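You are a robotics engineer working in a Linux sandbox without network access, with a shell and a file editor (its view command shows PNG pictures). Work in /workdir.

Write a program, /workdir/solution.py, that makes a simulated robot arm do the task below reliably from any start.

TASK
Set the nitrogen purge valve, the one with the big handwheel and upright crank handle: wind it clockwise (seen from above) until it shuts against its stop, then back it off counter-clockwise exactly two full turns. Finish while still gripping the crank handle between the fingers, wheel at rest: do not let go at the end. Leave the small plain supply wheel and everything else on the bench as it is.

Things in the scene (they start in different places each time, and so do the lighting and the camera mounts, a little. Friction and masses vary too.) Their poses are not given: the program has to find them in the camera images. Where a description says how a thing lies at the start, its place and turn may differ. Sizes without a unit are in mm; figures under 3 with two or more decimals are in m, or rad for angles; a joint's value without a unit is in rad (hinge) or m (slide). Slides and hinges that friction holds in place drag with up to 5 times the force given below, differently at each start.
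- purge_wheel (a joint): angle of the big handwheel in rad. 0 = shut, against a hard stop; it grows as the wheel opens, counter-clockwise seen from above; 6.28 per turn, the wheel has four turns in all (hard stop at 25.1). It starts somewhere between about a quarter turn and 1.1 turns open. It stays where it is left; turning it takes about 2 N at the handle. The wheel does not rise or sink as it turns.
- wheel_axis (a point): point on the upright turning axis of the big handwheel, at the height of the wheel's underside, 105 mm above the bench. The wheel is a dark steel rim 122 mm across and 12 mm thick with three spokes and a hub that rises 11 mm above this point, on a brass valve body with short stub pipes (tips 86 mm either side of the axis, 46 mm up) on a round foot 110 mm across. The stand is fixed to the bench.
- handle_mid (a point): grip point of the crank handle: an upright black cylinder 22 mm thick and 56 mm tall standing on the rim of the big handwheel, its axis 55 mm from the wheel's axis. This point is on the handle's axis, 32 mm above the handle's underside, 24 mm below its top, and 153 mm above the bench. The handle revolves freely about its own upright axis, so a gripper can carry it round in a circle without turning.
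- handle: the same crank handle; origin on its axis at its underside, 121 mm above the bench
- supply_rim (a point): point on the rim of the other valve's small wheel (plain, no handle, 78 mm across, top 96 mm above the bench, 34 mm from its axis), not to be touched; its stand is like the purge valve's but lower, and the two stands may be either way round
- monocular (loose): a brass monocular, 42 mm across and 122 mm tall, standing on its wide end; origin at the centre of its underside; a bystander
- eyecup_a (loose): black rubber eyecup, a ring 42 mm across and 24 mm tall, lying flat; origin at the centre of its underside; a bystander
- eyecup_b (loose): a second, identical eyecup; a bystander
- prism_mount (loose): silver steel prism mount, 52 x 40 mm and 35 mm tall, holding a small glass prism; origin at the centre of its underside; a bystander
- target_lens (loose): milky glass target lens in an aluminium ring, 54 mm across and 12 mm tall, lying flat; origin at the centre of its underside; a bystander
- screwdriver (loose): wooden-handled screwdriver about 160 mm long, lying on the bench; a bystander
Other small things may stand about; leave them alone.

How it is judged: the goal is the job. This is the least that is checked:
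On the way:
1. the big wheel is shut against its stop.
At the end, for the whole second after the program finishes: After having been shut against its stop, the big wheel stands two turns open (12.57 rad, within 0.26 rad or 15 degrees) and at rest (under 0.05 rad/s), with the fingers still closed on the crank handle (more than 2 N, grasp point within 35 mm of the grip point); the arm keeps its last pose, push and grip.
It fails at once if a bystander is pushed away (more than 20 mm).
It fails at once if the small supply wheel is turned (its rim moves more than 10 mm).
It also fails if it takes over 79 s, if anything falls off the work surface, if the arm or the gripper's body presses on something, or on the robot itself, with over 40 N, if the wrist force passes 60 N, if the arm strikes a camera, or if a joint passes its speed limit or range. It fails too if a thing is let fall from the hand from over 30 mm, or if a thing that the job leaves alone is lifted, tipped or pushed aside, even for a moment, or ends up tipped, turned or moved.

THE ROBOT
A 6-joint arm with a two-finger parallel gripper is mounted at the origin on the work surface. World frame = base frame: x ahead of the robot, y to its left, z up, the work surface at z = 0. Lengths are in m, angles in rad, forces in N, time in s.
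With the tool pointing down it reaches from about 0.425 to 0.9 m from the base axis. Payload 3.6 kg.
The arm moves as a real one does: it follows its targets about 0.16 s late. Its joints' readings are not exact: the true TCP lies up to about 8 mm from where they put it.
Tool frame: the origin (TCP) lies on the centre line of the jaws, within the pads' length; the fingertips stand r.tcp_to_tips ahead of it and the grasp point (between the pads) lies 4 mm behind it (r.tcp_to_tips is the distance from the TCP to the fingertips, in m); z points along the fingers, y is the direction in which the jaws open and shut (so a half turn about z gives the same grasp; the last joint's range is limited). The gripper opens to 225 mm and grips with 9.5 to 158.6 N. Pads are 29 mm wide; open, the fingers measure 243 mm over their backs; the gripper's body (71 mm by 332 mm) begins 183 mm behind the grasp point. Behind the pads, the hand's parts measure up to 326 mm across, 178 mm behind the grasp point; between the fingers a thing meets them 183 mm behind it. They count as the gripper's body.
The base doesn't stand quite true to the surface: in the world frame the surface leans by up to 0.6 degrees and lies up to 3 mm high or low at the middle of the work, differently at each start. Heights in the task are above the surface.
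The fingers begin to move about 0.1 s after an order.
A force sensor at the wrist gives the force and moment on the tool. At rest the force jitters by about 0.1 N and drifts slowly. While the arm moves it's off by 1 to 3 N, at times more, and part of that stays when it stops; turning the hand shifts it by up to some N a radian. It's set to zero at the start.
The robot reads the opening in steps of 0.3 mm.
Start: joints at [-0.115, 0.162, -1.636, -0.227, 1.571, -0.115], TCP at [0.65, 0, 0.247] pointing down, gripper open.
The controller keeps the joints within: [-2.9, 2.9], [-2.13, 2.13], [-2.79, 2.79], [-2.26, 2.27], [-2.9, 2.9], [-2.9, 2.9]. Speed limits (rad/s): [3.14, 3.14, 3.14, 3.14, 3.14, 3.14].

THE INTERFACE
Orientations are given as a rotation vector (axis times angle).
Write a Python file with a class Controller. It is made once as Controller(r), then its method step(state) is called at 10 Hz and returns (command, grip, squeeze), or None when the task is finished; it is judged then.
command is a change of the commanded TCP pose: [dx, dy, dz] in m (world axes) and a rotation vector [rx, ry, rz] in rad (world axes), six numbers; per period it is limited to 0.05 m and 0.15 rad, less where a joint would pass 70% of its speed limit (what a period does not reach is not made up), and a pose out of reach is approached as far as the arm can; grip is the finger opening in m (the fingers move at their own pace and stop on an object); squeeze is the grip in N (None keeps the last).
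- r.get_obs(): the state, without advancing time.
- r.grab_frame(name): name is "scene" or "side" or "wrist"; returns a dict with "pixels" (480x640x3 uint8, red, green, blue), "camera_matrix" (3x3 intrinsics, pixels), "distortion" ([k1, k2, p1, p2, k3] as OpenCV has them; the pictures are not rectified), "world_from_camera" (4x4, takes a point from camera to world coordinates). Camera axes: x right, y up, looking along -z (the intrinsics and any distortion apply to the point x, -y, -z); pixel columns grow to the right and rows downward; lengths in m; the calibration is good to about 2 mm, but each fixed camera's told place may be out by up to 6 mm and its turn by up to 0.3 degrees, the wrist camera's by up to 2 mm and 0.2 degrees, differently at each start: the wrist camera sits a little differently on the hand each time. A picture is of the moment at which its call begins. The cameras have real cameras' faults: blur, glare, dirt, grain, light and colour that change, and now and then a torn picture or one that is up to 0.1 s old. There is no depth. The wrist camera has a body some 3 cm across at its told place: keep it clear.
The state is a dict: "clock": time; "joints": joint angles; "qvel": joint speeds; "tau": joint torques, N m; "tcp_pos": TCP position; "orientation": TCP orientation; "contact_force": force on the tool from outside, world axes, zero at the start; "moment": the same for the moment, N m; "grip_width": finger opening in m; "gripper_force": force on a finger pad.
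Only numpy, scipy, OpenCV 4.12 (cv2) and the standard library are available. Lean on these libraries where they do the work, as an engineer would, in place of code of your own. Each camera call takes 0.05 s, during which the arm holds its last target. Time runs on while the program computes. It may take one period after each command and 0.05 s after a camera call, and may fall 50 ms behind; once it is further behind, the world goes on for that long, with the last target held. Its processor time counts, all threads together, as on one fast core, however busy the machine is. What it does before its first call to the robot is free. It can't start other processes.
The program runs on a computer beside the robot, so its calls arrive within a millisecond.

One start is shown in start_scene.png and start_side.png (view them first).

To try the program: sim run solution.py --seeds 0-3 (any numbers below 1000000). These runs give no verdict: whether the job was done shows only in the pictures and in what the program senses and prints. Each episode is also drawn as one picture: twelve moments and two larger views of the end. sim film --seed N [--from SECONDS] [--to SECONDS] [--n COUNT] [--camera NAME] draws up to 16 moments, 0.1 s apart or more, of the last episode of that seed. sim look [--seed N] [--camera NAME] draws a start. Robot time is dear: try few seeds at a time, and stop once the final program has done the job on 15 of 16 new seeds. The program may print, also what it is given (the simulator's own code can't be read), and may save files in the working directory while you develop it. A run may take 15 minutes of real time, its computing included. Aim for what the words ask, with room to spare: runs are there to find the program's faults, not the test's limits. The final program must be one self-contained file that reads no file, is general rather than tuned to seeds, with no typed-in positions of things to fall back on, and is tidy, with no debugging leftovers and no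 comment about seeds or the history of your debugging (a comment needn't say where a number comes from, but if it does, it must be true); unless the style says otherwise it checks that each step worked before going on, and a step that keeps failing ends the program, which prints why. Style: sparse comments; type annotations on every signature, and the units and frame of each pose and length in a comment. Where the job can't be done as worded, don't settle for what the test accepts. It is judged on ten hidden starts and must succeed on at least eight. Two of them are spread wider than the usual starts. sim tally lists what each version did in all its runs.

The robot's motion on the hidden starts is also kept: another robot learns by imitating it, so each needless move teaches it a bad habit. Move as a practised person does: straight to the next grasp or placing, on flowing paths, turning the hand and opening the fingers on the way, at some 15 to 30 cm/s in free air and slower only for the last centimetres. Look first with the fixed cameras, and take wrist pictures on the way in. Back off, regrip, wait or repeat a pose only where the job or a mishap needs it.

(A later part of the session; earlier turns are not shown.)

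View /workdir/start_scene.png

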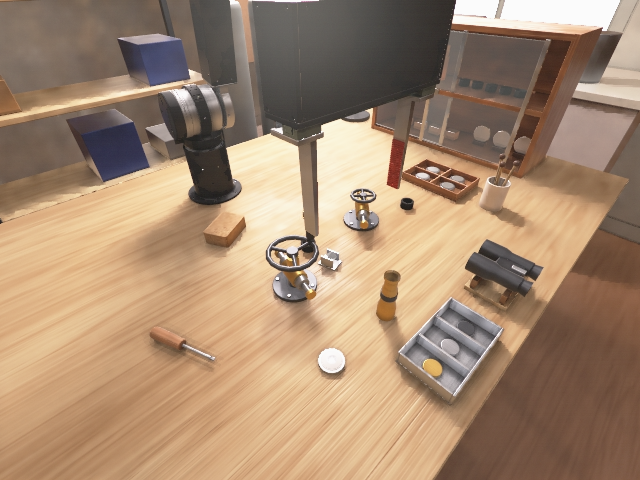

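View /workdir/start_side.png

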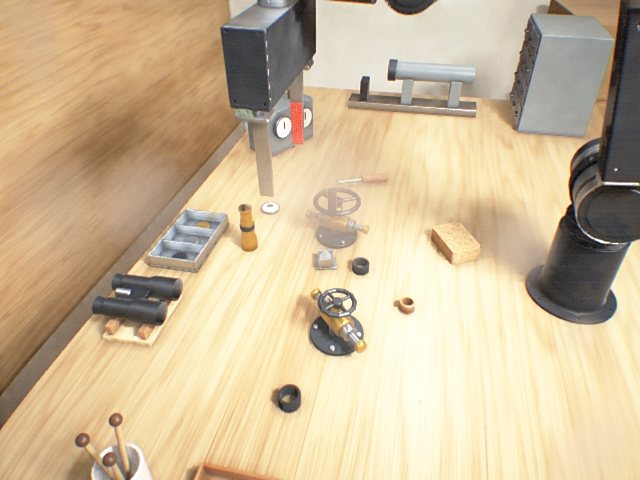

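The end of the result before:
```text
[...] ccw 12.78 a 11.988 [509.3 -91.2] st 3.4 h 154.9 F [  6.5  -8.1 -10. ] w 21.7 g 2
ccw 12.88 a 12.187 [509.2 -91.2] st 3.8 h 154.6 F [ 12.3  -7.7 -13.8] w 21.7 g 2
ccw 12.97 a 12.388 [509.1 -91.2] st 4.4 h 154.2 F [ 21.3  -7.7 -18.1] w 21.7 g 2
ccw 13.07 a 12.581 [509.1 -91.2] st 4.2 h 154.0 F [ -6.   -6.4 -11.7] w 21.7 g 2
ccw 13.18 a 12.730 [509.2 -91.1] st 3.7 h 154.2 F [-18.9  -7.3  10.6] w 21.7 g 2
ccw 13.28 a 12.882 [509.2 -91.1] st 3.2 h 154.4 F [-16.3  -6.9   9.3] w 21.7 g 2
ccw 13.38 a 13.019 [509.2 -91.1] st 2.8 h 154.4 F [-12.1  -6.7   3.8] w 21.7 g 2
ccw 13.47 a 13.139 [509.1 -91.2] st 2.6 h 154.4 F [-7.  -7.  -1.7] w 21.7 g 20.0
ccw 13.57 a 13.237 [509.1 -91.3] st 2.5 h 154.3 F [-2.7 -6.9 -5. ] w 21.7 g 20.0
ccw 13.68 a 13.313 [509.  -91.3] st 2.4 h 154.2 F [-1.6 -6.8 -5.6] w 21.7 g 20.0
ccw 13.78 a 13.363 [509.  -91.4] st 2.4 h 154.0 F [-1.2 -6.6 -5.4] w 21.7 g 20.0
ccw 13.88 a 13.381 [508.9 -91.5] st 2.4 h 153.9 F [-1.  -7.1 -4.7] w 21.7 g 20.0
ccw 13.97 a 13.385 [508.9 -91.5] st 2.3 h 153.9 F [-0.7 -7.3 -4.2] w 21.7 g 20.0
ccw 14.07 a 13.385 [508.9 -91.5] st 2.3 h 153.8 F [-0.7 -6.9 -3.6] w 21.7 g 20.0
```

```bash
cd /workdir; mkdir -p keep; cp e/* keep/; cat > idn.py <<'E'
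import pickle,glob,numpy as np
from scipy.spatial.transform import Rotation as R
from scipy.optimize import least_squares
np.set_printoptions(precision=2,suppress=True,linewidth=200)
logs=[pickle.load(open(f,'rb'))[0] for f in sorted(glob.glob('keep/*.pkl'))]
S=[s for l in logs for _,s,*_ in l]; Q=np.array([s['joints'] for s in S]); P=np.array([s['tcp_pos'] for s in S])
def Ry(a): return R.from_rotvec([0,a,0]).as_matrix()
def Rz(a): return R.from_rotvec([0,0,a]).as_matrix()
def Rx(a): return R.from_rotvec([a,0,0]).as_matrix()
def fk(q,x):
    A=Rz(q[0]); p=A@np.array([x[0],x[1],x[2]]); A=A@Ry(q[1]); p=p+A@[x[3],0,x[4]]; A=A@Ry(-q[2]); p=p+A@[x[5],0,x[6]]
    A=A@Ry(q[3]-np.pi/2); p=p+A@[x[7],0,x[8]]; A=A@Rx(-(q[4]-np.pi/2)); p=p+A@[0,0,-x[9]]
    return p,A@Rz(-q[5])@Rx(np.pi)
r=least_squares(lambda x:np.r_[np.concatenate([fk(q,x)[0]-p for q,p in zip(Q[::3],P[::3])]),1e-4*(x-[0,.07,.2,0,.45,0,.45,.1,0,.4])],[0,.07,.2,0,.45,0,.45,.1,0,.4]); x=r.x
print(1e3*x,1e3*np.abs(r.fun).max(),max((R.from_matrix(fk(s['joints'],x)[1])*R.from_rotvec(s['orientation']).inv()).magnitude() for s in S))
def ik(p,q):
    return least_squares(lambda q:np.r_[fk(q,x)[0]-p,R.from_matrix(fk(q,x)[1]@Rx(np.pi)).as_rotvec()],q).x
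out=[]
for l in logs:
    off=np.array([.65,0,.247])-l[0][1]['tcp_pos']
    out.append([(tag,s,ik(p+off,s['joints'])) for tag,s,p,k in l])
pickle.dump((x,out),open('id.pkl','wb'))
l=out[0]
for i in range(2,len(l)):
    tag,s,_=l[i]
    if i<135 and i%2==0 or 135<=i<175: print(tag,'%.2f'%s['clock'],'e',(1e3*(l[i-1][2]-s['joints']))[:5].round(1),'v*',(1e3*(l[i-1][2]-l[i-2][2]))[:4].round(1),'v',(1e2*s['qvel'][:4]).round(1),'tau',s['tau'][:4].round(0),s['contact_force'].round(0))
E
python3 idn.py
```

```text
[  -0.37   74.79  279.89    0.    429.4     0.01  344.51  241.29 -759.53 -379.77] 0.07797655068039444 0.025626034773630145
go 0.52 e [ 12.5 -19.3 -22.1  -2.9   0. ] v* [  9.9 -15.8 -18.7  -3. ] v [ 3.9 -7.8 -8.1 -0.2] tau [ 17. -85.  22. -14.] [ 2. -2.  1.]
go 0.72 e [ 26.7 -38.4 -42.8  -6.3   0. ] v* [ 19.6 -28.2 -31.9  -3.7] v [ 16.  -23.7 -27.2  -4.8] tau [ 16. -83.  22. -18.] [ 1. -1.  0.]
go 0.92 e [ 34.6 -44.6 -47.1  -3.1  -0. ] v* [ 24.7 -31.  -32.6  -1.7] v [ 22.7 -30.2 -32.5  -2.7] tau [ 14. -77.  22. -18.] [ 0. -0. -0.]
go 1.12 e [ 35.  -37.2 -46.   -8.9  -0. ] v* [ 23.5 -23.5 -32.4  -8.8] v [ 24.4 -27.8 -31.4  -4.2] tau [ 13. -69.  22. -18.] [-1.  1.  1.]
go 1.32 e [ 23.5 -16.6 -45.5 -28.6  -0. ] v* [ 13.6  -7.8 -30.8 -23. ] v [ 18.7 -15.4 -31.8 -16.4] tau [ 12. -63.  22. -19.] [-2.  1.  1.]
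go 1.57 e [  1.5   7.1 -29.4 -36.6  -0. ] v* [ -0.4   7.3 -25.  -32.3] v [  2.5   0.1 -18.8 -21.2] tau [ 12. -48.  23. -20.] [-1.  1. -0.]
go 1.87 e [ -0.6  15.7 -26.9 -38.4   0. ] v* [ -0.4  10.5 -24.2 -34.7] v [  0.1   8.  -15.7 -22.5] tau [ 10.  -8.  22. -19.] [0. 0. 1.]
go 2.07 e [ -0.9  17.  -28.4 -43.6  -0. ] v* [ -0.1  10.9 -19.5 -30.4] v [  0.3  11.1 -21.2 -31.8] tau [  7. -11.  22. -19.] [ 0. -0. -0.]
go 2.27 e [ -1.   12.7 -18.2 -30.   -0. ] v* [ -0.    7.5 -11.4 -18.9] v [ -0.    9.9 -15.  -24.4] tau [  5. -12.  22. -19.] [-0.  0. -0.]
go 2.47 e [-1.   2.8 -3.6 -6.4 -0. ] v* [-0.   0.6 -0.8 -1.4] v [-0.2  4.1 -5.7 -9.4] tau [  1. -14.  23. -18.] [ 0.  0. -1.]
go 2.67 e [-1.1 -0.3  0.6  1.3 -0. ] v* [-0. -0.  0.  0.] v [ 0.3  0.3 -0.3 -0.7] tau [ -3. -12.  22. -18.] [-0.  0.  0.]
go 2.87 e [-1.  -0.5  0.8  1.8 -0. ] v* [-0.  0. -0. -0.] v [ 0.2 -0.1 -0.1 -0. ] tau [ -6. -12.  22. -18.] [-0.  0.  0.]
cw 3.07 e [-1.1 -0.6  0.9  1.8 -0. ] v* [ 0. -0.  0.  0.] v [-0.1  0.  -0.1  0.2] tau [-10. -12.  21. -18.] [1. 1. 1.]
cw 3.32 e [-7.  -7.3 -0.9  6.7 -0.1] v* [-5.  -1.7 -1.7  0. ] v [-3.3 -0.1 -0.3 -0.3] tau [-16. -50.  20. -11.] [-5.  3.  3.]
cw 3.52 e [-10.3 -12.   -4.    7.9  -0.1] v* [-6.4 -4.3 -3.2  1.1] v [-6.  -2.7 -2.8 -0.1] tau [-17. -60.  19.  -7.] [-10.   4.  14.]
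cw 3.72 e [-10.1 -14.3  -5.1   9.2  -0.1] v* [-6.2 -4.7 -4.2  0.5] v [-6.6 -4.4 -4.2 -0. ] tau [-15. -67.  21.  -4.] [-0.  3.  1.]
cw 3.92 e [ -8.1 -12.7  -5.4   6.6   0.2] v* [-5.5 -3.8 -4.6 -0.9] v [-6.2 -4.5 -4.6 -0. ] tau [-11. -73.  22.  -3.] [ 14.  -3. -16.]
cw 4.12 e [ -8.2 -13.   -7.    4.9   0.1] v* [-5.9 -5.  -5.6 -0.6] v [-5.4 -4.8 -4.9 -0. ] tau [-12. -68.  20.  -6.] [ 8. -2. -5.]
cw 4.32 e [ -8.4 -14.1  -8.2   4.9  -0. ] v* [-5.6 -6.6 -6.4  0.2] v [-5.8 -7.1 -6.9  0. ] tau [-14. -67.  21.  -5.] [ 3.  1. -3.]
cw 4.52 e [ -7.3 -13.   -8.4   2.9   0.1] v* [-4.9 -7.1 -7.2 -0.1] v [-5.1 -7.8 -7.1  1.2] tau [-12. -70.  24.  -6.] [  5.  -1. -12.]
cw 4.72 e [ -6.4 -12.3  -9.2   1.2  -0. ] v* [-4.2 -7.6 -7.8 -0.2] v [-4.2 -7.7 -7.3  0.5] tau [-14. -69.  26.  -7.] [  2.   2. -12.]
cw 4.92 e [ -5.6 -12.6 -10.2   1.1  -0.5] v* [-3.2 -8.3 -8.3  0. ] v [-3.6 -8.2 -7.9  0.1] tau [-16. -68.  27.  -8.] [  0.   6. -11.]
cw 5.12 e [ -4.2 -12.9 -10.8   1.7  -1.1] v* [-2.2 -8.7 -8.3  0.4] v [-2.8 -8.6 -8.2 -0.2] tau [-17. -65.  26.  -8.] [ 0.  6. -9.]
cw 5.32 e [ -2.4 -13.1 -10.9   3.1  -1.2] v* [-0.9 -8.9 -8.1  0.8] v [-1.5 -8.8 -8.   0.1] tau [-16. -64.  25.  -6.] [ 1.  6. -9.]
cw 5.52 e [ -0.3 -13.1 -10.9   3.7  -1. ] v* [-0.  -8.8 -7.9  0.9] v [-0.6 -8.9 -7.9  0.7] tau [-13. -61.  23.  -5.] [ 2.  0. -6.]
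cw 5.72 e [  0.6 -13.1 -10.6   4.7  -0.5] v* [ 0.3 -9.  -7.4  1.5] v [ 0.1 -9.1 -7.6  1.2] tau [-11. -57.  21.  -4.] [ 3. -2. -2.]
cw 5.92 e [  2.6 -13.1 -10.    5.5  -0.8] v* [ 1.3 -9.  -6.9  2.1] v [ 0.  -8.9 -7.1  1.9] tau [ -3. -54.  18.  -3.] [4. 5. 3.]
cw 6.12 e [  7.1 -12.5  -8.9   6.1  -3. ] v* [ 2.9 -8.3 -6.1  2.2] v [ 1.4 -8.4 -6.6  1.9] tau [  9. -53.  18.  -3.] [ 6. 11.  1.]
cw 6.32 e [  9.7 -11.3  -7.8   6.   -2.8] v* [ 3.8 -7.5 -5.4  2.1] v [ 3.1 -7.8 -5.9  2.1] tau [ 10. -52.  19.  -3.] [5. 6. 1.]
cw 6.52 e [ 11.  -10.2  -6.8   5.8  -1.9] v* [ 4.4 -6.8 -4.7  2.1] v [ 4.9 -7.3 -5.1  2.2] tau [ 13. -50.  18.  -3.] [3. 1. 3.]
cw 6.72 e [10.2 -9.3 -5.6  5.8  0.8] v* [ 5.2 -6.2 -3.9  2.3] v [ 5.3 -6.5 -4.3  2.3] tau [ 14. -48.  17.  -2.] [ 2. -2.  7.]
cw 6.92 e [11.  -8.1 -4.2  5.4  1.2] v* [ 5.9 -5.2 -3.2  2.1] v [ 5.3 -5.6 -3.5  2.3] tau [ 14. -48.  18.  -3.] [ 1. -2.  6.]
cw 7.12 e [12.  -6.5 -2.9  4.7  1.3] v* [ 6.6 -4.  -2.4  1.7] v [ 6.5 -4.6 -2.8  2.1] tau [ 15. -47.  19.  -3.] [ 1. -2.  5.]
cw 7.32 e [12.4 -4.6 -1.4  3.9  1.3] v* [ 7.2 -2.8 -1.4  1.3] v [ 7.  -3.2 -2.1  1.5] tau [ 15. -47.  19.  -3.] [ 0. -3.  5.]
cw 7.52 e [12.9 -1.8  0.7  2.6  1.3] v* [ 7.8 -0.4  0.   0.4] v [ 7.8 -1.6 -0.9  1.1] tau [ 15. -46.  20.  -4.] [-1. -3.  6.]
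cw 7.72 e [13.4  2.6  4.2  1.1  2.5] v* [ 8.2  1.8  1.8 -0. ] v [ 8.1  0.2 -0.2  0.3] tau [ 15. -36.  25.  -5.] [-10.  -5.  16.]
cw 7.92 e [13.3  4.   7.3  2.8  2.5] v* [8.2 0.6 1.6 1. ] v [ 8.2 -0.1  0.1 -0. ] tau [ 14. -22.  35.  -3.] [-7. -3. 18.]
cw 8.12 e [13.5  8.6 11.8  3.3  2.6] v* [ 8.1  3.2  2.9 -0.3] v [ 7.6  0.1  0.5 -0. ] tau [17. -3. 46. -1.] [23. -2. -7.]
cw 8.32 e [13.2 15.9 14.1 -2.5  4.2] v* [ 7.1  7.   3.5 -3.6] v [7.5 4.9 3.5 0. ] tau [19.  3. 46. -5.] [ 27.  -5. -10.]
cw 8.52 e [11.6 17.8 14.5 -6.2  4.1] v* [ 6.4  6.3  4.7 -1.6] v [ 7.2  6.1  4.4 -1.3] tau [ 15.  11.  43. -12.] [ 4. -3. 18.]
cw 8.72 e [10.4 17.2 16.1 -5.3  3.9] v* [ 6.2  5.5  5.5 -0. ] v [ 6.6  5.7  4.6 -0.3] tau [ 13.  12.  45. -14.] [-6. -1. 24.]
cw 8.92 e [ 9.6 17.8 17.8 -5.8  4. ] v* [ 5.5  6.5  5.9 -0.6] v [5.5 6.3 5.3 0.2] tau [ 14.   8.  48. -15.] [-1. -2. 15.]
cw 9.12 e [ 8.4 19.  19.1 -7.4  4. ] v* [ 4.6  7.5  6.4 -1.1] v [ 5.   7.1  5.5 -1. ] tau [ 14.   6.  50. -16.] [-1. -2. 10.]
cw 9.32 e [ 6.9 19.7 20.3 -8.3  3.9] v* [ 3.8  7.9  6.7 -1.1] v [ 4.3  7.7  6.2 -0.6] tau [ 12.   5.  51. -17.] [-5.  1. 11.]
cw 9.52 e [ 5.6 20.  21.3 -8.7  3.2] v* [ 3.1  8.1  7.1 -1. ] v [ 3.4  8.1  6.8 -0.9] tau [ 11.   3.  53. -18.] [-6.  2.  9.]
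cw 9.72 e [ 4.  20.2 22.1 -9.1  2.3] v* [ 2.   8.4  7.4 -1.1] v [ 2.4  8.3  7.2 -1. ] tau [ 11.   1.  54. -18.] [-6.  3.  7.]
cw 9.92 e [ 1.9 20.3 22.7 -9.4  0.8] v* [ 0.7  8.6  7.5 -1. ] v [ 1.5  8.6  7.5 -0.8] tau [  9.  -0.  55. -19.] [-6.  6.  5.]
cw 10.12 e [ 0.8 20.3 23.1 -9.5 -1.2] v* [ 0.4  8.6  7.6 -0.9] v [ 0.7  8.6  7.4 -0.8] tau [  8.  -2.  56. -19.] [-6.  9.  3.]
cw 10.32 e [-0.2 20.1 23.4 -9.4 -2.5] v* [-0.2  8.5  7.7 -0.8] v [ 0.2  8.5  7.8 -0.9] tau [  7.  -4.  56. -19.] [-6. 10.  1.]
cw 10.52 e [-2.  19.8 23.4 -9.2 -2.8] v* [-1.1  8.3  7.6 -0.7] v [-0.1  8.5  7.7 -0.5] tau [  2.  -6.  57. -19.] [-4. 10. -1.]
cw 10.72 e [-5.8 18.5 22.5 -8.6 -1.5] v* [-2.2  7.8  7.2 -0.6] v [ 0.1 10.3  9.  -2.3] tau [-14.  -9.  61. -21.] [-3.  0. -6.]
cw 10.92 e [-7.2 12.4 16.8 -5.9 -0.8] v* [-3.2  7.4  6.  -1.4] v [-3.5  9.6  8.7 -2.5] tau [-15. -20.  69. -25.] [ -2.   3. -24.]
cw 11.12 e [-6.5  9.4 12.3 -4.7 -0.8] v* [-3.8  7.2  5.  -2.2] v [-4.1  8.   6.7 -2.7] tau [-16. -26.  75. -27.] [ -2.   4. -34.]
cw 11.32 e [-6.3  8.3  9.1 -3.9  0.1] v* [-4.5  6.5  4.  -2.5] v [-4.5  6.7  5.1 -3. ] tau [-14. -28.  77. -28.] [ -3.   1. -36.]
cw 11.52 e [-6.8  7.4  6.4 -2.8  2.2] v* [-5.2  5.4  3.1 -2.3] v [-5.1  5.6  4.2 -2.6] tau [-13. -27.  76. -29.] [ -6.  -4. -30.]
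cw 11.72 e [-7.4  6.1  4.1 -1.4  4.2] v* [-5.8  3.8  2.3 -1.6] v [-5.4  4.2  3.1 -2. ] tau [-12. -23.  73. -28.] [-12.  -7. -18.]
cw 11.92 e [-8.   4.4  2.  -0.2  4.9] v* [-6.2  2.2  1.3 -0.9] v [-6.   2.6  2.  -1.1] tau [-11. -19.  71. -28.] [-16.  -8. -10.]
cw 12.12 e [-8.4  2.6  0.   0.7  4.8] v* [-6.3  0.8  0.2 -0.6] v [-6.   1.3  0.9 -1. ] tau [-13. -19.  69. -27.] [-17.  -6.  -8.]
cw 12.32 e [-8.8  0.5 -2.4  1.5  4.7] v* [-6.3 -0.6 -1.2 -0.6] v [-6.3  0.3  0.1 -0.7] tau [-14. -20.  67. -26.] [-12.  -1. -12.]
cw 12.52 e [-9.1 -3.1 -8.   0.2  4.6] v* [-6.3 -2.  -3.3 -1.3] v [-6.2 -0.   0.1 -0.1] tau [-15. -35.  55. -28.] [ -9.   1. -22.]
cw 12.72 e [ -9.1  -6.5 -14.   -2.4   4.5] v* [-6.1 -1.7 -3.3 -1.6] v [-6.1 -0.2 -1.7 -2.6] tau [-16. -58.  38. -29.] [-19.   1. -15.]
cw 12.92 e [ -9.2 -10.9 -16.8   0.9   4.2] v* [-5.9 -3.6 -3.5  0.2] v [-5.8 -2.4 -2.9 -1.3] tau [-18. -67.  32. -28.] [-28.   3.   7.]
cw 13.12 e [ -8.7 -12.9 -17.8   3.2   3.3] v* [-5.5 -3.9 -3.9 -0. ] v [-5.9 -3.3 -3.5 -0.8] tau [-17. -73.  31. -25.] [-12.   4.  -8.]
cw 13.32 e [ -7.8 -13.  -18.6   3.5   3.4] v* [-5.2 -3.4 -4.4 -0.9] v [-5.8 -4.5 -5.4 -1.8] tau [-15. -76.  28. -22.] [  1.   2. -14.]
cw 13.52 e [ -6.8 -10.1 -16.    5.4   3.7] v* [-5.3 -3.1 -4.3 -1.2] v [-5.5 -3.8 -4.5 -1.1] tau [-11. -73.  23. -17.] [ 13.  -2. -16.]
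ccw 13.72 e [ 1.9 -1.6 -8.6  6.7 -2.7] v* [ 5.5  6.   4.6 -1.4] v [-1.2 -0.2 -1.3 -1.9] tau [-18. -72.  21. -15.] [ 23.  13. -22.]
ccw 14.07 e [11.8 12.   3.8  5.9 -1. ] v* [ 4.   4.4  2.7 -1.7] v [3.3 3.8 3.  0.1] tau [ 13.  -6.  51. -16.] [-2. -0.  9.]
ccw 14.17 e [14.1 11.7  4.5  6.5 -0.2] v* [6.5 3.8 4.5 0.7] v [ 5.   4.3  3.8 -0. ] tau [ 12.  -2.  50. -18.] [-12.   2.  20.]
ccw 14.27 e [17.1 11.3  5.4  7.9 -0.2] v* [8.9 3.4 4.9 1.4] v [6.7 3.7 4.2 0.1] tau [ 12.  -3.  51. -17.] [-14.   1.  20.]
ccw 14.37 e [20.6 10.5  5.8  9.3 -0.1] v* [11.2  3.   4.5  1.4] v [8.8 3.8 4.1 0. ] tau [ 13.  -6.  53. -16.] [-11.  -1.  13.]
ccw 14.47 e [24.2  8.5  4.5 10.3  0.5] v* [13.4  1.7  2.6  1. ] v [10.9  3.   3.5 -0.1] tau [ 15. -10.  55. -14.] [-5. -2.  5.]
ccw 14.57 e [27.   2.4 -1.6 10.6  1.9] v* [15.1 -3.4 -3.1  0.3] v [14.1  2.   2.1 -0.3] tau [ 18. -13.  51.  -9.] [ 9. -4. -2.]
ccw 14.67 e [28.5 -1.9 -6.5 10.6  1.8] v* [16.3 -3.8 -4.1 -0.2] v [15.6  0.1 -0.2 -0.2] tau [ 17. -27.  44.  -8.] [ 31.   1. -14.]
ccw 14.77 e [ 28.5  -6.8 -12.5   9.5   1.6] v* [16.  -4.9 -5.9 -1.1] v [16.4  0.2 -0.   0.1] tau [ 14. -54.  29.  -9.] [ 27.   5. -10.]
ccw 14.87 e [ 27.3 -14.7 -21.    8.5   1.8] v* [14.9 -8.9 -9.6 -0.8] v [15.7 -4.1 -4.3 -0. ] tau [ 15. -70.  19. -10.] [ 5. -1. -0.]
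ccw 14.97 e [ 24.7 -21.7 -27.9   8.7   1.7] v* [ 12.7 -13.7 -13.6   0.1] v [14.7 -9.3 -9.   0.1] tau [ 13. -67.  16. -11.] [8. 2. 2.]
ccw 15.07 e [ 21.2 -27.4 -33.2   9.3   0.6] v* [ 10.5 -16.8 -16.2   0.6] v [ 13.1 -13.1 -13.1  -0.1] tau [ 10. -68.  14. -11.] [14. 11. -4.]
ccw 15.17 e [ 17.4 -31.7 -36.9  10.2  -2.1] v* [  8.2 -19.3 -18.4   0.8] v [ 10.9 -16.5 -16.2   0.1] tau [  8. -67.  15. -10.] [12. 15. -4.]
ccw 15.27 e [ 13.  -35.6 -39.6  11.7  -4.3] v* [  5.3 -21.8 -20.2   1.6] v [  8.3 -19.2 -18.8   0.3] tau [  6. -66.  16.  -9.] [10. 17. -5.]
ccw 15.37 e [  7.7 -39.  -41.3  14.2  -6.2] v* [  1.6 -23.9 -21.3   2.5] v [  5.2 -21.9 -20.6   0.1] tau [  4. -66.  18.  -6.] [ 7. 20. -6.]
ccw 15.47 e [  0.8 -41.7 -41.7  17.7  -8.4] v* [ -3.4 -25.3 -21.7   3.5] v [  1.3 -23.6 -21.7   1.3] tau [  2. -66.  20.  -3.] [ 4. 23. -8.]
ccw 15.57 e [ -5.6 -43.  -41.6  19.  -10.8] v* [ -6.2 -25.9 -21.4   4.5] v [  0.  -25.2 -21.5   3.8] tau [-14. -61.  20.  -4.] [-0. 25. -3.]
ccw 15.67 e [-14.3 -43.1 -40.2  20.3 -10.7] v* [-10.1 -25.8 -20.1   5.8] v [ -4.2 -25.9 -21.2   4.8] tau [-26. -58.  20.  -5.] [-4. 21.  1.]
ccw 15.77 e [-21.9 -41.7 -37.5  21.2 -11.7] v* [-14.3 -24.4 -17.9   6.5] v [ -9.5 -25.6 -19.9   6.5] tau [-29. -54.  21.  -6.] [-11.  25.   6.]
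ccw 15.87 e [-28.3 -38.8 -33.7  21.3 -12.8] v* [-18.  -22.2 -15.3   7. ] v [-14.1 -24.2 -17.9   7.2] tau [-29. -51.  22.  -7.] [-17.  25.  10.]
ccw 15.97 e [-33.6 -34.1 -28.9  20.6 -12.6] v* [-21.5 -18.5 -11.8   6.7] v [-18.3 -21.8 -15.2   7.6] tau [-28. -47.  24.  -8.] [-22.  20.  14.]
ccw 16.07 e [-37.9 -27.1 -22.9  18.6 -12.4] v* [-24.3 -13.1  -7.6   5.4] v [-21.6 -17.8 -11.9   7.1] tau [-26. -44.  26.  -9.] [-27.  15.  18.]
ccw 16.17 e [-40.2 -16.6 -15.   14.8 -11.8] v* [-25.4  -4.8  -1.9   2.9] v [-24.1 -12.1  -7.5   6. ] tau [-24. -41.  28. -11.] [-35.  10.  22.]
ccw 16.27 e [-40.1  -3.5  -5.6   9.7  -6.1] v* [-25.1   4.9   4.6  -0.3] v [-25.8  -3.8  -1.7   3.3] tau [-20. -39.  30. -13.] [-37.   1.  22.]
ccw 16.37 e [-38.5   4.4   0.8   7.7   0.6] v* [-24.4   7.2   6.2  -1. ] v [-25.8  -0.    0.3  -0.7] tau [-14. -20.  40. -12.] [-17.  -4.  11.]
ccw 16.47 e [-35.   18.   10.2   3.8  -2.2] v* [-21.   15.   10.7  -4.3] v [-23.    6.    4.8   0.3] tau [-19.   7.  50. -13.] [19. 14. -9.]
ccw 16.57 e [-28.9  30.2  17.8  -1.6  -6.5] v* [-15.4  22.7  15.1  -7.6] v [-19.6  14.9  10.4  -3.9] tau [-21.   5.  52. -14.] [ 17.  18. -10.]
ccw 16.67 e [-22.   38.   23.5  -4.3  -7.1] v* [-10.5  26.2  18.3  -7.9] v [-14.9  21.4  14.8  -6.1] tau [-21.   6.  52. -15.] [11. 17. -2.]
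ccw 16.77 e [-14.9  42.4  28.   -4.6  -6.9] v* [-5.8 27.9 21.1 -6.8] v [-10.2  25.1  18.1  -6.6] tau [-19.   6.  52. -16.] [ 4. 14.  4.]
ccw 16.87 e [-8.1 44.4 31.4 -3.5 -6.8] v* [-1.4 28.4 23.  -5.4] v [-5.7 27.4 21.  -6.1] tau [-18.   5.  52. -16.] [ 1. 11.  7.]
ccw 16.97 e [-0.7 44.9 33.8 -1.9 -6.7] v* [ 3.9 28.1 24.2 -4. ] v [-1.  28.1 22.5 -4.8] tau [-18.   3.  52. -17.] [-2. 11.  9.]
ccw 17.07 e [ 6.5 44.  35.1 -0.3 -7.3] v* [ 7.2 27.1 24.5 -2.6] v [-0.  27.6 23.6 -3.1] tau [  2.   2.  53. -18.] [-5. 20. 11.]
ccw 17.17 e [13.8 41.8 34.9  0.9 -9.6] v* [10.3 24.9 23.7 -1.3] v [ 5.8 26.2 23.8 -1.9] tau [  3.   1.  54. -18.] [-10.  22.  15.]
ccw 17.27 e [18.9 38.3 33.5  2.1 -9.8] v* [13.2 22.  22.  -0. ] v [ 9.8 24.2 22.9 -0.4] tau [  3.   0.  55. -19.] [-14.  22.  18.]
ccw 17.37 e [22.9 33.9 30.9  3.1 -9.7] v* [15.4 18.7 19.6  0.9] v [12.8 21.7 21.3 -0. ] tau [  4.  -2.  56. -20.] [-18.  18.  17.]
ccw 17.47 e [26.  28.8 27.4  4.3 -9.5] v* [17.  15.1 16.5  1.3] v [15.  18.6 18.6  0. ] tau [  6.  -4.  58. -19.] [-20.  14.  16.]
ccw 17.57 e [28.3 23.3 23.2  5.6 -9.3] v* [18.  11.4 12.8  1.4] v [16.6 15.  15.3  0.1] tau [  7.  -7.  60. -17.] [-23.  12.  13.]
ccw 17.67 e [29.7 17.5 18.3  6.7 -7.5] v* [18.6  7.4  8.5  1.2] v [17.5 11.2 11.5  0.3] tau [  8.  -9.  63. -15.] [-28.   8.  14.]
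ccw 17.77 e [30.4 10.9 12.4  7.8 -4.9] v* [18.5  2.7  3.8  1. ] v [18.   6.9  7.3 -0.1] tau [ 10. -11.  65. -13.] [-29.   3.  11.]
ccw 17.87 e [30.2  1.2  2.9  8.3 -1.3] v* [17.6 -4.7 -4.2  0.5] v [17.5  2.1  2.8 -0. ] tau [ 13. -16.  64. -12.] [-17.  -2.   1.]
ccw 17.97 e [30.  -5.  -4.   8.5  0.9] v* [17.  -5.7 -5.9 -0.2] v [17.4  0.3  0.  -0.4] tau [ 17. -37.  56. -10.] [ 14.  -2. -16.]
ccw 18.07 e [ 29.1 -10.7 -11.1   7.2   0.8] v* [16.6 -5.8 -7.1 -1.3] v [17.3 -0.2 -0.2 -0.1] tau [ 14. -73.  37. -10.] [ 15.   2. -14.]
```

```bash
cd /workdir; cat > tunetail.py <<'E'

import pickle,os
_C=Controller
# gr, gz, keep, reachplay, swingplay, smoothing, rate
V=[(0,0,0,0,0,.08,1.9),(5e-5,5e-5,.5,0,0,.08,1.9),(5e-5,5e-5,.5,.0012,.0004,.08,1.9),(1e-4,1e-4,.5,0,0,.08,1.9),(5e-5,5e-5,.8,0,0,.08,1.9),(1e-4,1e-4,0,0,0,.08,1.9),(5e-5,5e-5,.5,0,0,.08,1.3)]
class Crank(Crank):
    P=V[1]
    def __init__(s,tcp,target,angle):
        super().__init__(tcp,target,angle); s.bias=target-tcp; s.bias[:2]=[-.0003,0]; s.lift=0.; s.z=tcp[2]
    def update(s,tcp,force):
        st=s.stretch; super().update(tcp,force)
        s.stretch=s.P[2]*st+s.P[0]*(force@radial(s.angle)); s.lift=s.P[2]*s.lift+s.P[1]*force[2]
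        s.z+=0.3*(tcp[2]-s.z); s.height=s.z+s.bias[2]+s.lift
    def target(s,a,rate):
        global REACH_PLAY,SWING_PLAY,SERVO_SMOOTHING
        REACH_PLAY,SWING_PLAY,SERVO_SMOOTHING=s.P[3:6]
        return super().target(a,rate)+s.bias*[1,1,0]
class Controller(_C):
    def run(s):
        global JAM_FORCE; JAM_FORCE=55
        np.set_printoptions(precision=1,suppress=True,linewidth=200)
        c=yield from s.take_handle(); cmd=c.angle; d=1; L=[]
        for P in V:
            c.P=P; F=[]; C=[]; rate=0; goal=cmd+d*2*TURN
            while (left:=abs(goal-cmd))>1e-3:
                rate=min(P[6],rate+.25,np.sqrt(3.75*left),left/.1); cmd+=d*rate*.1
                yield from s.wind(c,cmd,d*rate)
                F.append([s.force@radial(c.angle),c.push,s.force[2]]); C.append(np.r_[c.centre[:2],s.tcp[2]]); L.append((P,d,c.angle,F[-1],C[-1]))
            F=np.array(F); print(P,d,'mean',F.mean(0),'rms',np.sqrt((F**2).mean(0)),'max',np.abs(F).max(0),'%.0f'%np.linalg.norm(F,axis=1).max(),'drift',1e3*np.ptp(C,axis=0)); d=-d
            pickle.dump(L,open('tune%d.pkl'%os.getpid(),'wb'))
E
cat solution.py tunetail.py > tune.py; sim run tune.py --seeds 1
```

```text
seed 1: ran (58.28 s, 0.17 s of it while the program computed)
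  peaks (forces smoothed over 0.04 s; joint_speed as a share of its limit): {'wrist_N': 42.64, 'joint_speed': 0.18}
  printed:
    (0, 0, 0, 0, 0, 0.08, 1.9) 1 mean [ 8.  -7.7 21.8] rms [13.   7.9 24.6] max [28.9 10.3 41.2] 43 drift [6.  4.4 5.3]
    (5e-05, 5e-05, 0.5, 0, 0, 0.08, 1.9) -1 mean [ 4.9  7.1 14.1] rms [11.7  7.6 17.4] max [25.6  8.5 34.6] 38 drift [0.9 1.  1.2]
    (5e-05, 5e-05, 0.5, 0.0012, 0.0004, 0.08, 1.9) 1 mean [ 5.1 -7.2 13.1] rms [10.8  7.7 17.7] max [25.2  8.8 35.9] 41 drift [1.3 1.1 2.5]
    (0.0001, 0.0001, 0.5, 0, 0, 0.08, 1.9) -1 mean [3.2 7.3 9.1] rms [10.5  7.7 14.3] max [25.4  9.  39.3] 44 drift [1.4 1.1 1.5]
    (5e-05, 5e-05, 0.8, 0, 0, 0.08, 1.9) 1 mean [ 3.5 -7.4  8.1] rms [12.3  7.7 13.4] max [25.6  9.4 36.6] 44 drift [0.7 1.  2.2]
    (0.0001, 0.0001, 0, 0, 0, 0.08, 1.9) -1 mean [ 4.4  7.3 12.2] rms [11.   7.7 16.8] max [25.5  9.2 37.8] 42 drift [0.8 1.  2. ]
    (5e-05, 5e-05, 0.5, 0, 0, 0.08, 1.3) 1 mean [ 4.8 -7.2 13.8] rms [10.1  7.5 15.9] max [24.1  8.5 35. ] 37 drift [0.8 0.8 1.5]
seed 1 drawn, picture: /workdir/pics/film_23_1.png
1 run
```

```bash
cd /workdir; python3 - <<'E'
import pickle,glob,numpy as np,cv2
L=pickle.load(open(glob.glob('tune*.pkl')[0],'rb'))
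im=np.full((700,1900,3),255,np.uint8)
F=np.array([l[3] for l in L]); A=np.array([l[2] for l in L]); C=np.array([l[4] for l in L]); x=np.arange(len(L))*1900/len(L)
def p(y,c): cv2.polylines(im,[np.c_[x,y].astype(np.int32)],False,c,1,cv2.LINE_AA)
p(200+0*x,(0,0,0));p(200-4*F[:,0],(0,0,255));p(200-4*F[:,2],(255,0,0));p(420-40*np.cos(A),(0,150,0))
for i,c in enumerate([(0,0,255),(0,150,0),(255,0,0)]): p(600-15000*(C[:,i]-C[0,i]),c)
cv2.imwrite('o.png',im)
E
```

View /workdir/o.png

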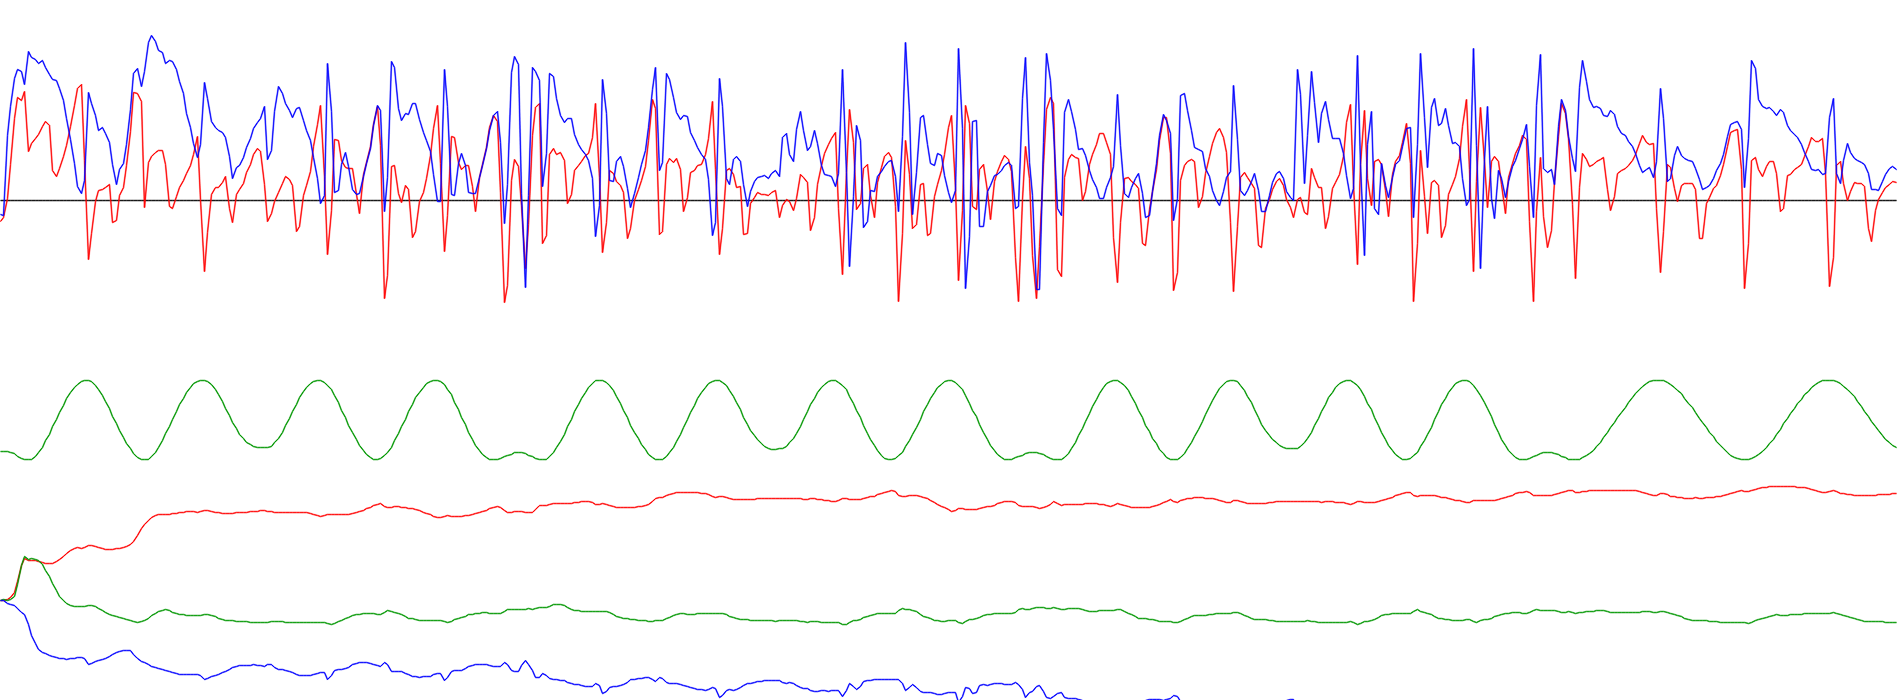

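```bash
cd /workdir; rm tune*.pkl; python3 - <<'E'
s=open('tunetail.py').read()
a=s.index('V=['); b=s.index('class Crank')
s=s[:a]+"""V=[(5e-5,5e-5,.5,0,0,.08,1.9,20,5e-6),(5e-5,5e-5,.5,0,0,.08,1.9,20,5e-6),(5e-5,3e-5,.5,0.0025,0.0005,.08,1.9,20,5e-6),(5e-5,3e-5,.5,0.0025,0.0005,.08,1.9,20,5e-6),(5e-5,3e-5,.5,0.001,0,.08,1.9,16,5e-6),(5e-5,3e-5,.5,0,0,.08,1.9,16,5e-6),(5e-5,3e-5,.5,0,0,.08,1.9,16,5e-6)]
"""+s[b:]
s=s.replace("s.z=tcp[2]\n","s.z=tcp[2]+0.001; s.tr=0.\n").replace("s.z+=0.3*(tcp[2]-s.z);","s.z+=s.P[8]*force[2]; s.tr+=s.P[8]*(force@radial(s.angle));").replace("s.bias*[1,1,0]","s.bias*[1,1,0]+s.tr*radial(a)").replace("global JAM_FORCE;","global JAM_FORCE,SQUEEZE;").replace("c.P=P;","c.P=P; SQUEEZE=P[7];").replace("'drift',","'trim %.1f %.1f'%(1e3*c.tr,1e3*(c.z-s.tcp[2])),'drift',")
open('tunetail.py','w').write(s)
E
cat solution.py tunetail.py > tune.py; sim run tune.py --seeds 1-2
```

```text
seed 1: ran (55.48 s, 0.17 s of it while the program computed)
  peaks (forces smoothed over 0.04 s; joint_speed as a share of its limit): {'wrist_N': 39.73, 'joint_speed': 0.18}
  printed:
    (5e-05, 5e-05, 0.5, 0, 0, 0.08, 1.9, 20, 5e-06) 1 mean [ 3.2 -7.5  3.2] rms [11.1  7.7 11. ] max [22.6  8.9 25.9] 31 trim 1.2 2.1 drift [1.4 1.4 1.2]
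    (5e-05, 5e-05, 0.5, 0, 0, 0.08, 1.9, 20, 5e-06) -1 mean [0.4 7.2 0.6] rms [11.1  7.7 10.5] max [29.9  9.3 21.3] 35 trim 1.3 2.5 drift [1.6 1.1 1.2]
    (5e-05, 3e-05, 0.5, 0.0025, 0.0005, 0.08, 1.9, 20, 5e-06) 1 mean [-0.1 -7.2 -0.1] rms [11.5  7.6 13.4] max [25.   8.8 26.2] 35 trim 1.2 2.1 drift [0.9 1.2 1.2]
    (5e-05, 3e-05, 0.5, 0.0025, 0.0005, 0.08, 1.9, 20, 5e-06) -1 mean [0.4 7.5 0.8] rms [11.2  7.7 11.6] max [30.7  8.9 26.1] 41 trim 1.4 2.3 drift [1.3 0.5 1.4]
    (5e-05, 3e-05, 0.5, 0.001, 0, 0.08, 1.9, 16, 5e-06) 1 mean [ 0.2 -7.3  0.2] rms [10.8  7.7 12.8] max [21.9  9.1 22.9] 29 trim 1.4 2.2 drift [0.9 0.7 1.3]
    (5e-05, 3e-05, 0.5, 0, 0, 0.08, 1.9, 16, 5e-06) -1 mean [-0.2  7.4  0.5] rms [10.3  7.7 10.3] max [26.2  9.1 17.1] 31 trim 1.4 2.5 drift [2.7 1.  1.1]
    (5e-05, 3e-05, 0.5, 0, 0, 0.08, 1.9, 16, 5e-06) 1 mean [ 0.5 -7.2  0.2] rms [10.8  7.7 11.2] max [20.8  8.9 23.8] 26 trim 1.5 2.3 drift [1.2 1.1 1.2]
seed 2: ran (55.46 s, 0.16 s of it while the program computed)
  peaks (forces smoothed over 0.04 s; joint_speed as a share of its limit): {'wrist_N': 34.07, 'joint_speed': 0.1}
  printed:
    (5e-05, 5e-05, 0.5, 0, 0, 0.08, 1.9, 20, 5e-06) 1 mean [ 1.1 -5.8  6.7] rms [7.7 5.9 9. ] max [20.5  7.1 24.2] 32 trim 0.4 3.4 drift [1.2 0.8 1. ]
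    (5e-05, 5e-05, 0.5, 0, 0, 0.08, 1.9, 20, 5e-06) -1 mean [ 1.2  5.6 -0.7] rms [9.7 6.  7.7] max [28.1  7.  21.5] 33 trim 0.8 3.0 drift [0.8 0.8 1. ]
    (5e-05, 3e-05, 0.5, 0.0025, 0.0005, 0.08, 1.9, 20, 5e-06) 1 mean [-0.5 -5.8  0.1] rms [10.8  6.1  6.1] max [31.2  7.2 14.7] 35 trim 0.7 3.1 drift [1.  0.8 1. ]
    (5e-05, 3e-05, 0.5, 0.0025, 0.0005, 0.08, 1.9, 20, 5e-06) -1 mean [ 0.9  5.9 -2. ] rms [10.4  6.1  7.2] max [27.4  7.3 19. ] 34 trim 1.0 2.2 drift [1.3 0.8 0.9]
    (5e-05, 3e-05, 0.5, 0.001, 0, 0.08, 1.9, 16, 5e-06) 1 mean [-0.8 -5.8 -0.1] rms [9.5 6.1 6.2] max [23.2  7.1 16.2] 29 trim 0.7 2.1 drift [0.7 0.7 1. ]
    (5e-05, 3e-05, 0.5, 0, 0, 0.08, 1.9, 16, 5e-06) -1 mean [ 0.4  5.6 -1. ] rms [9.1 6.  6.7] max [21.   7.3 17.9] 24 trim 0.9 1.6 drift [0.9 0.9 1. ]
    (5e-05, 3e-05, 0.5, 0, 0, 0.08, 1.9, 16, 5e-06) 1 mean [-0.7 -5.6  0. ] rms [8.4 6.  5.6] max [20.   7.3 13.6] 23 trim 0.6 1.5 drift [0.6 0.6 1. ]
seed 1 drawn, picture: /workdir/pics/film_25_1.png
seed 2 drawn, picture: /workdir/pics/film_25_2.png
2 run
```

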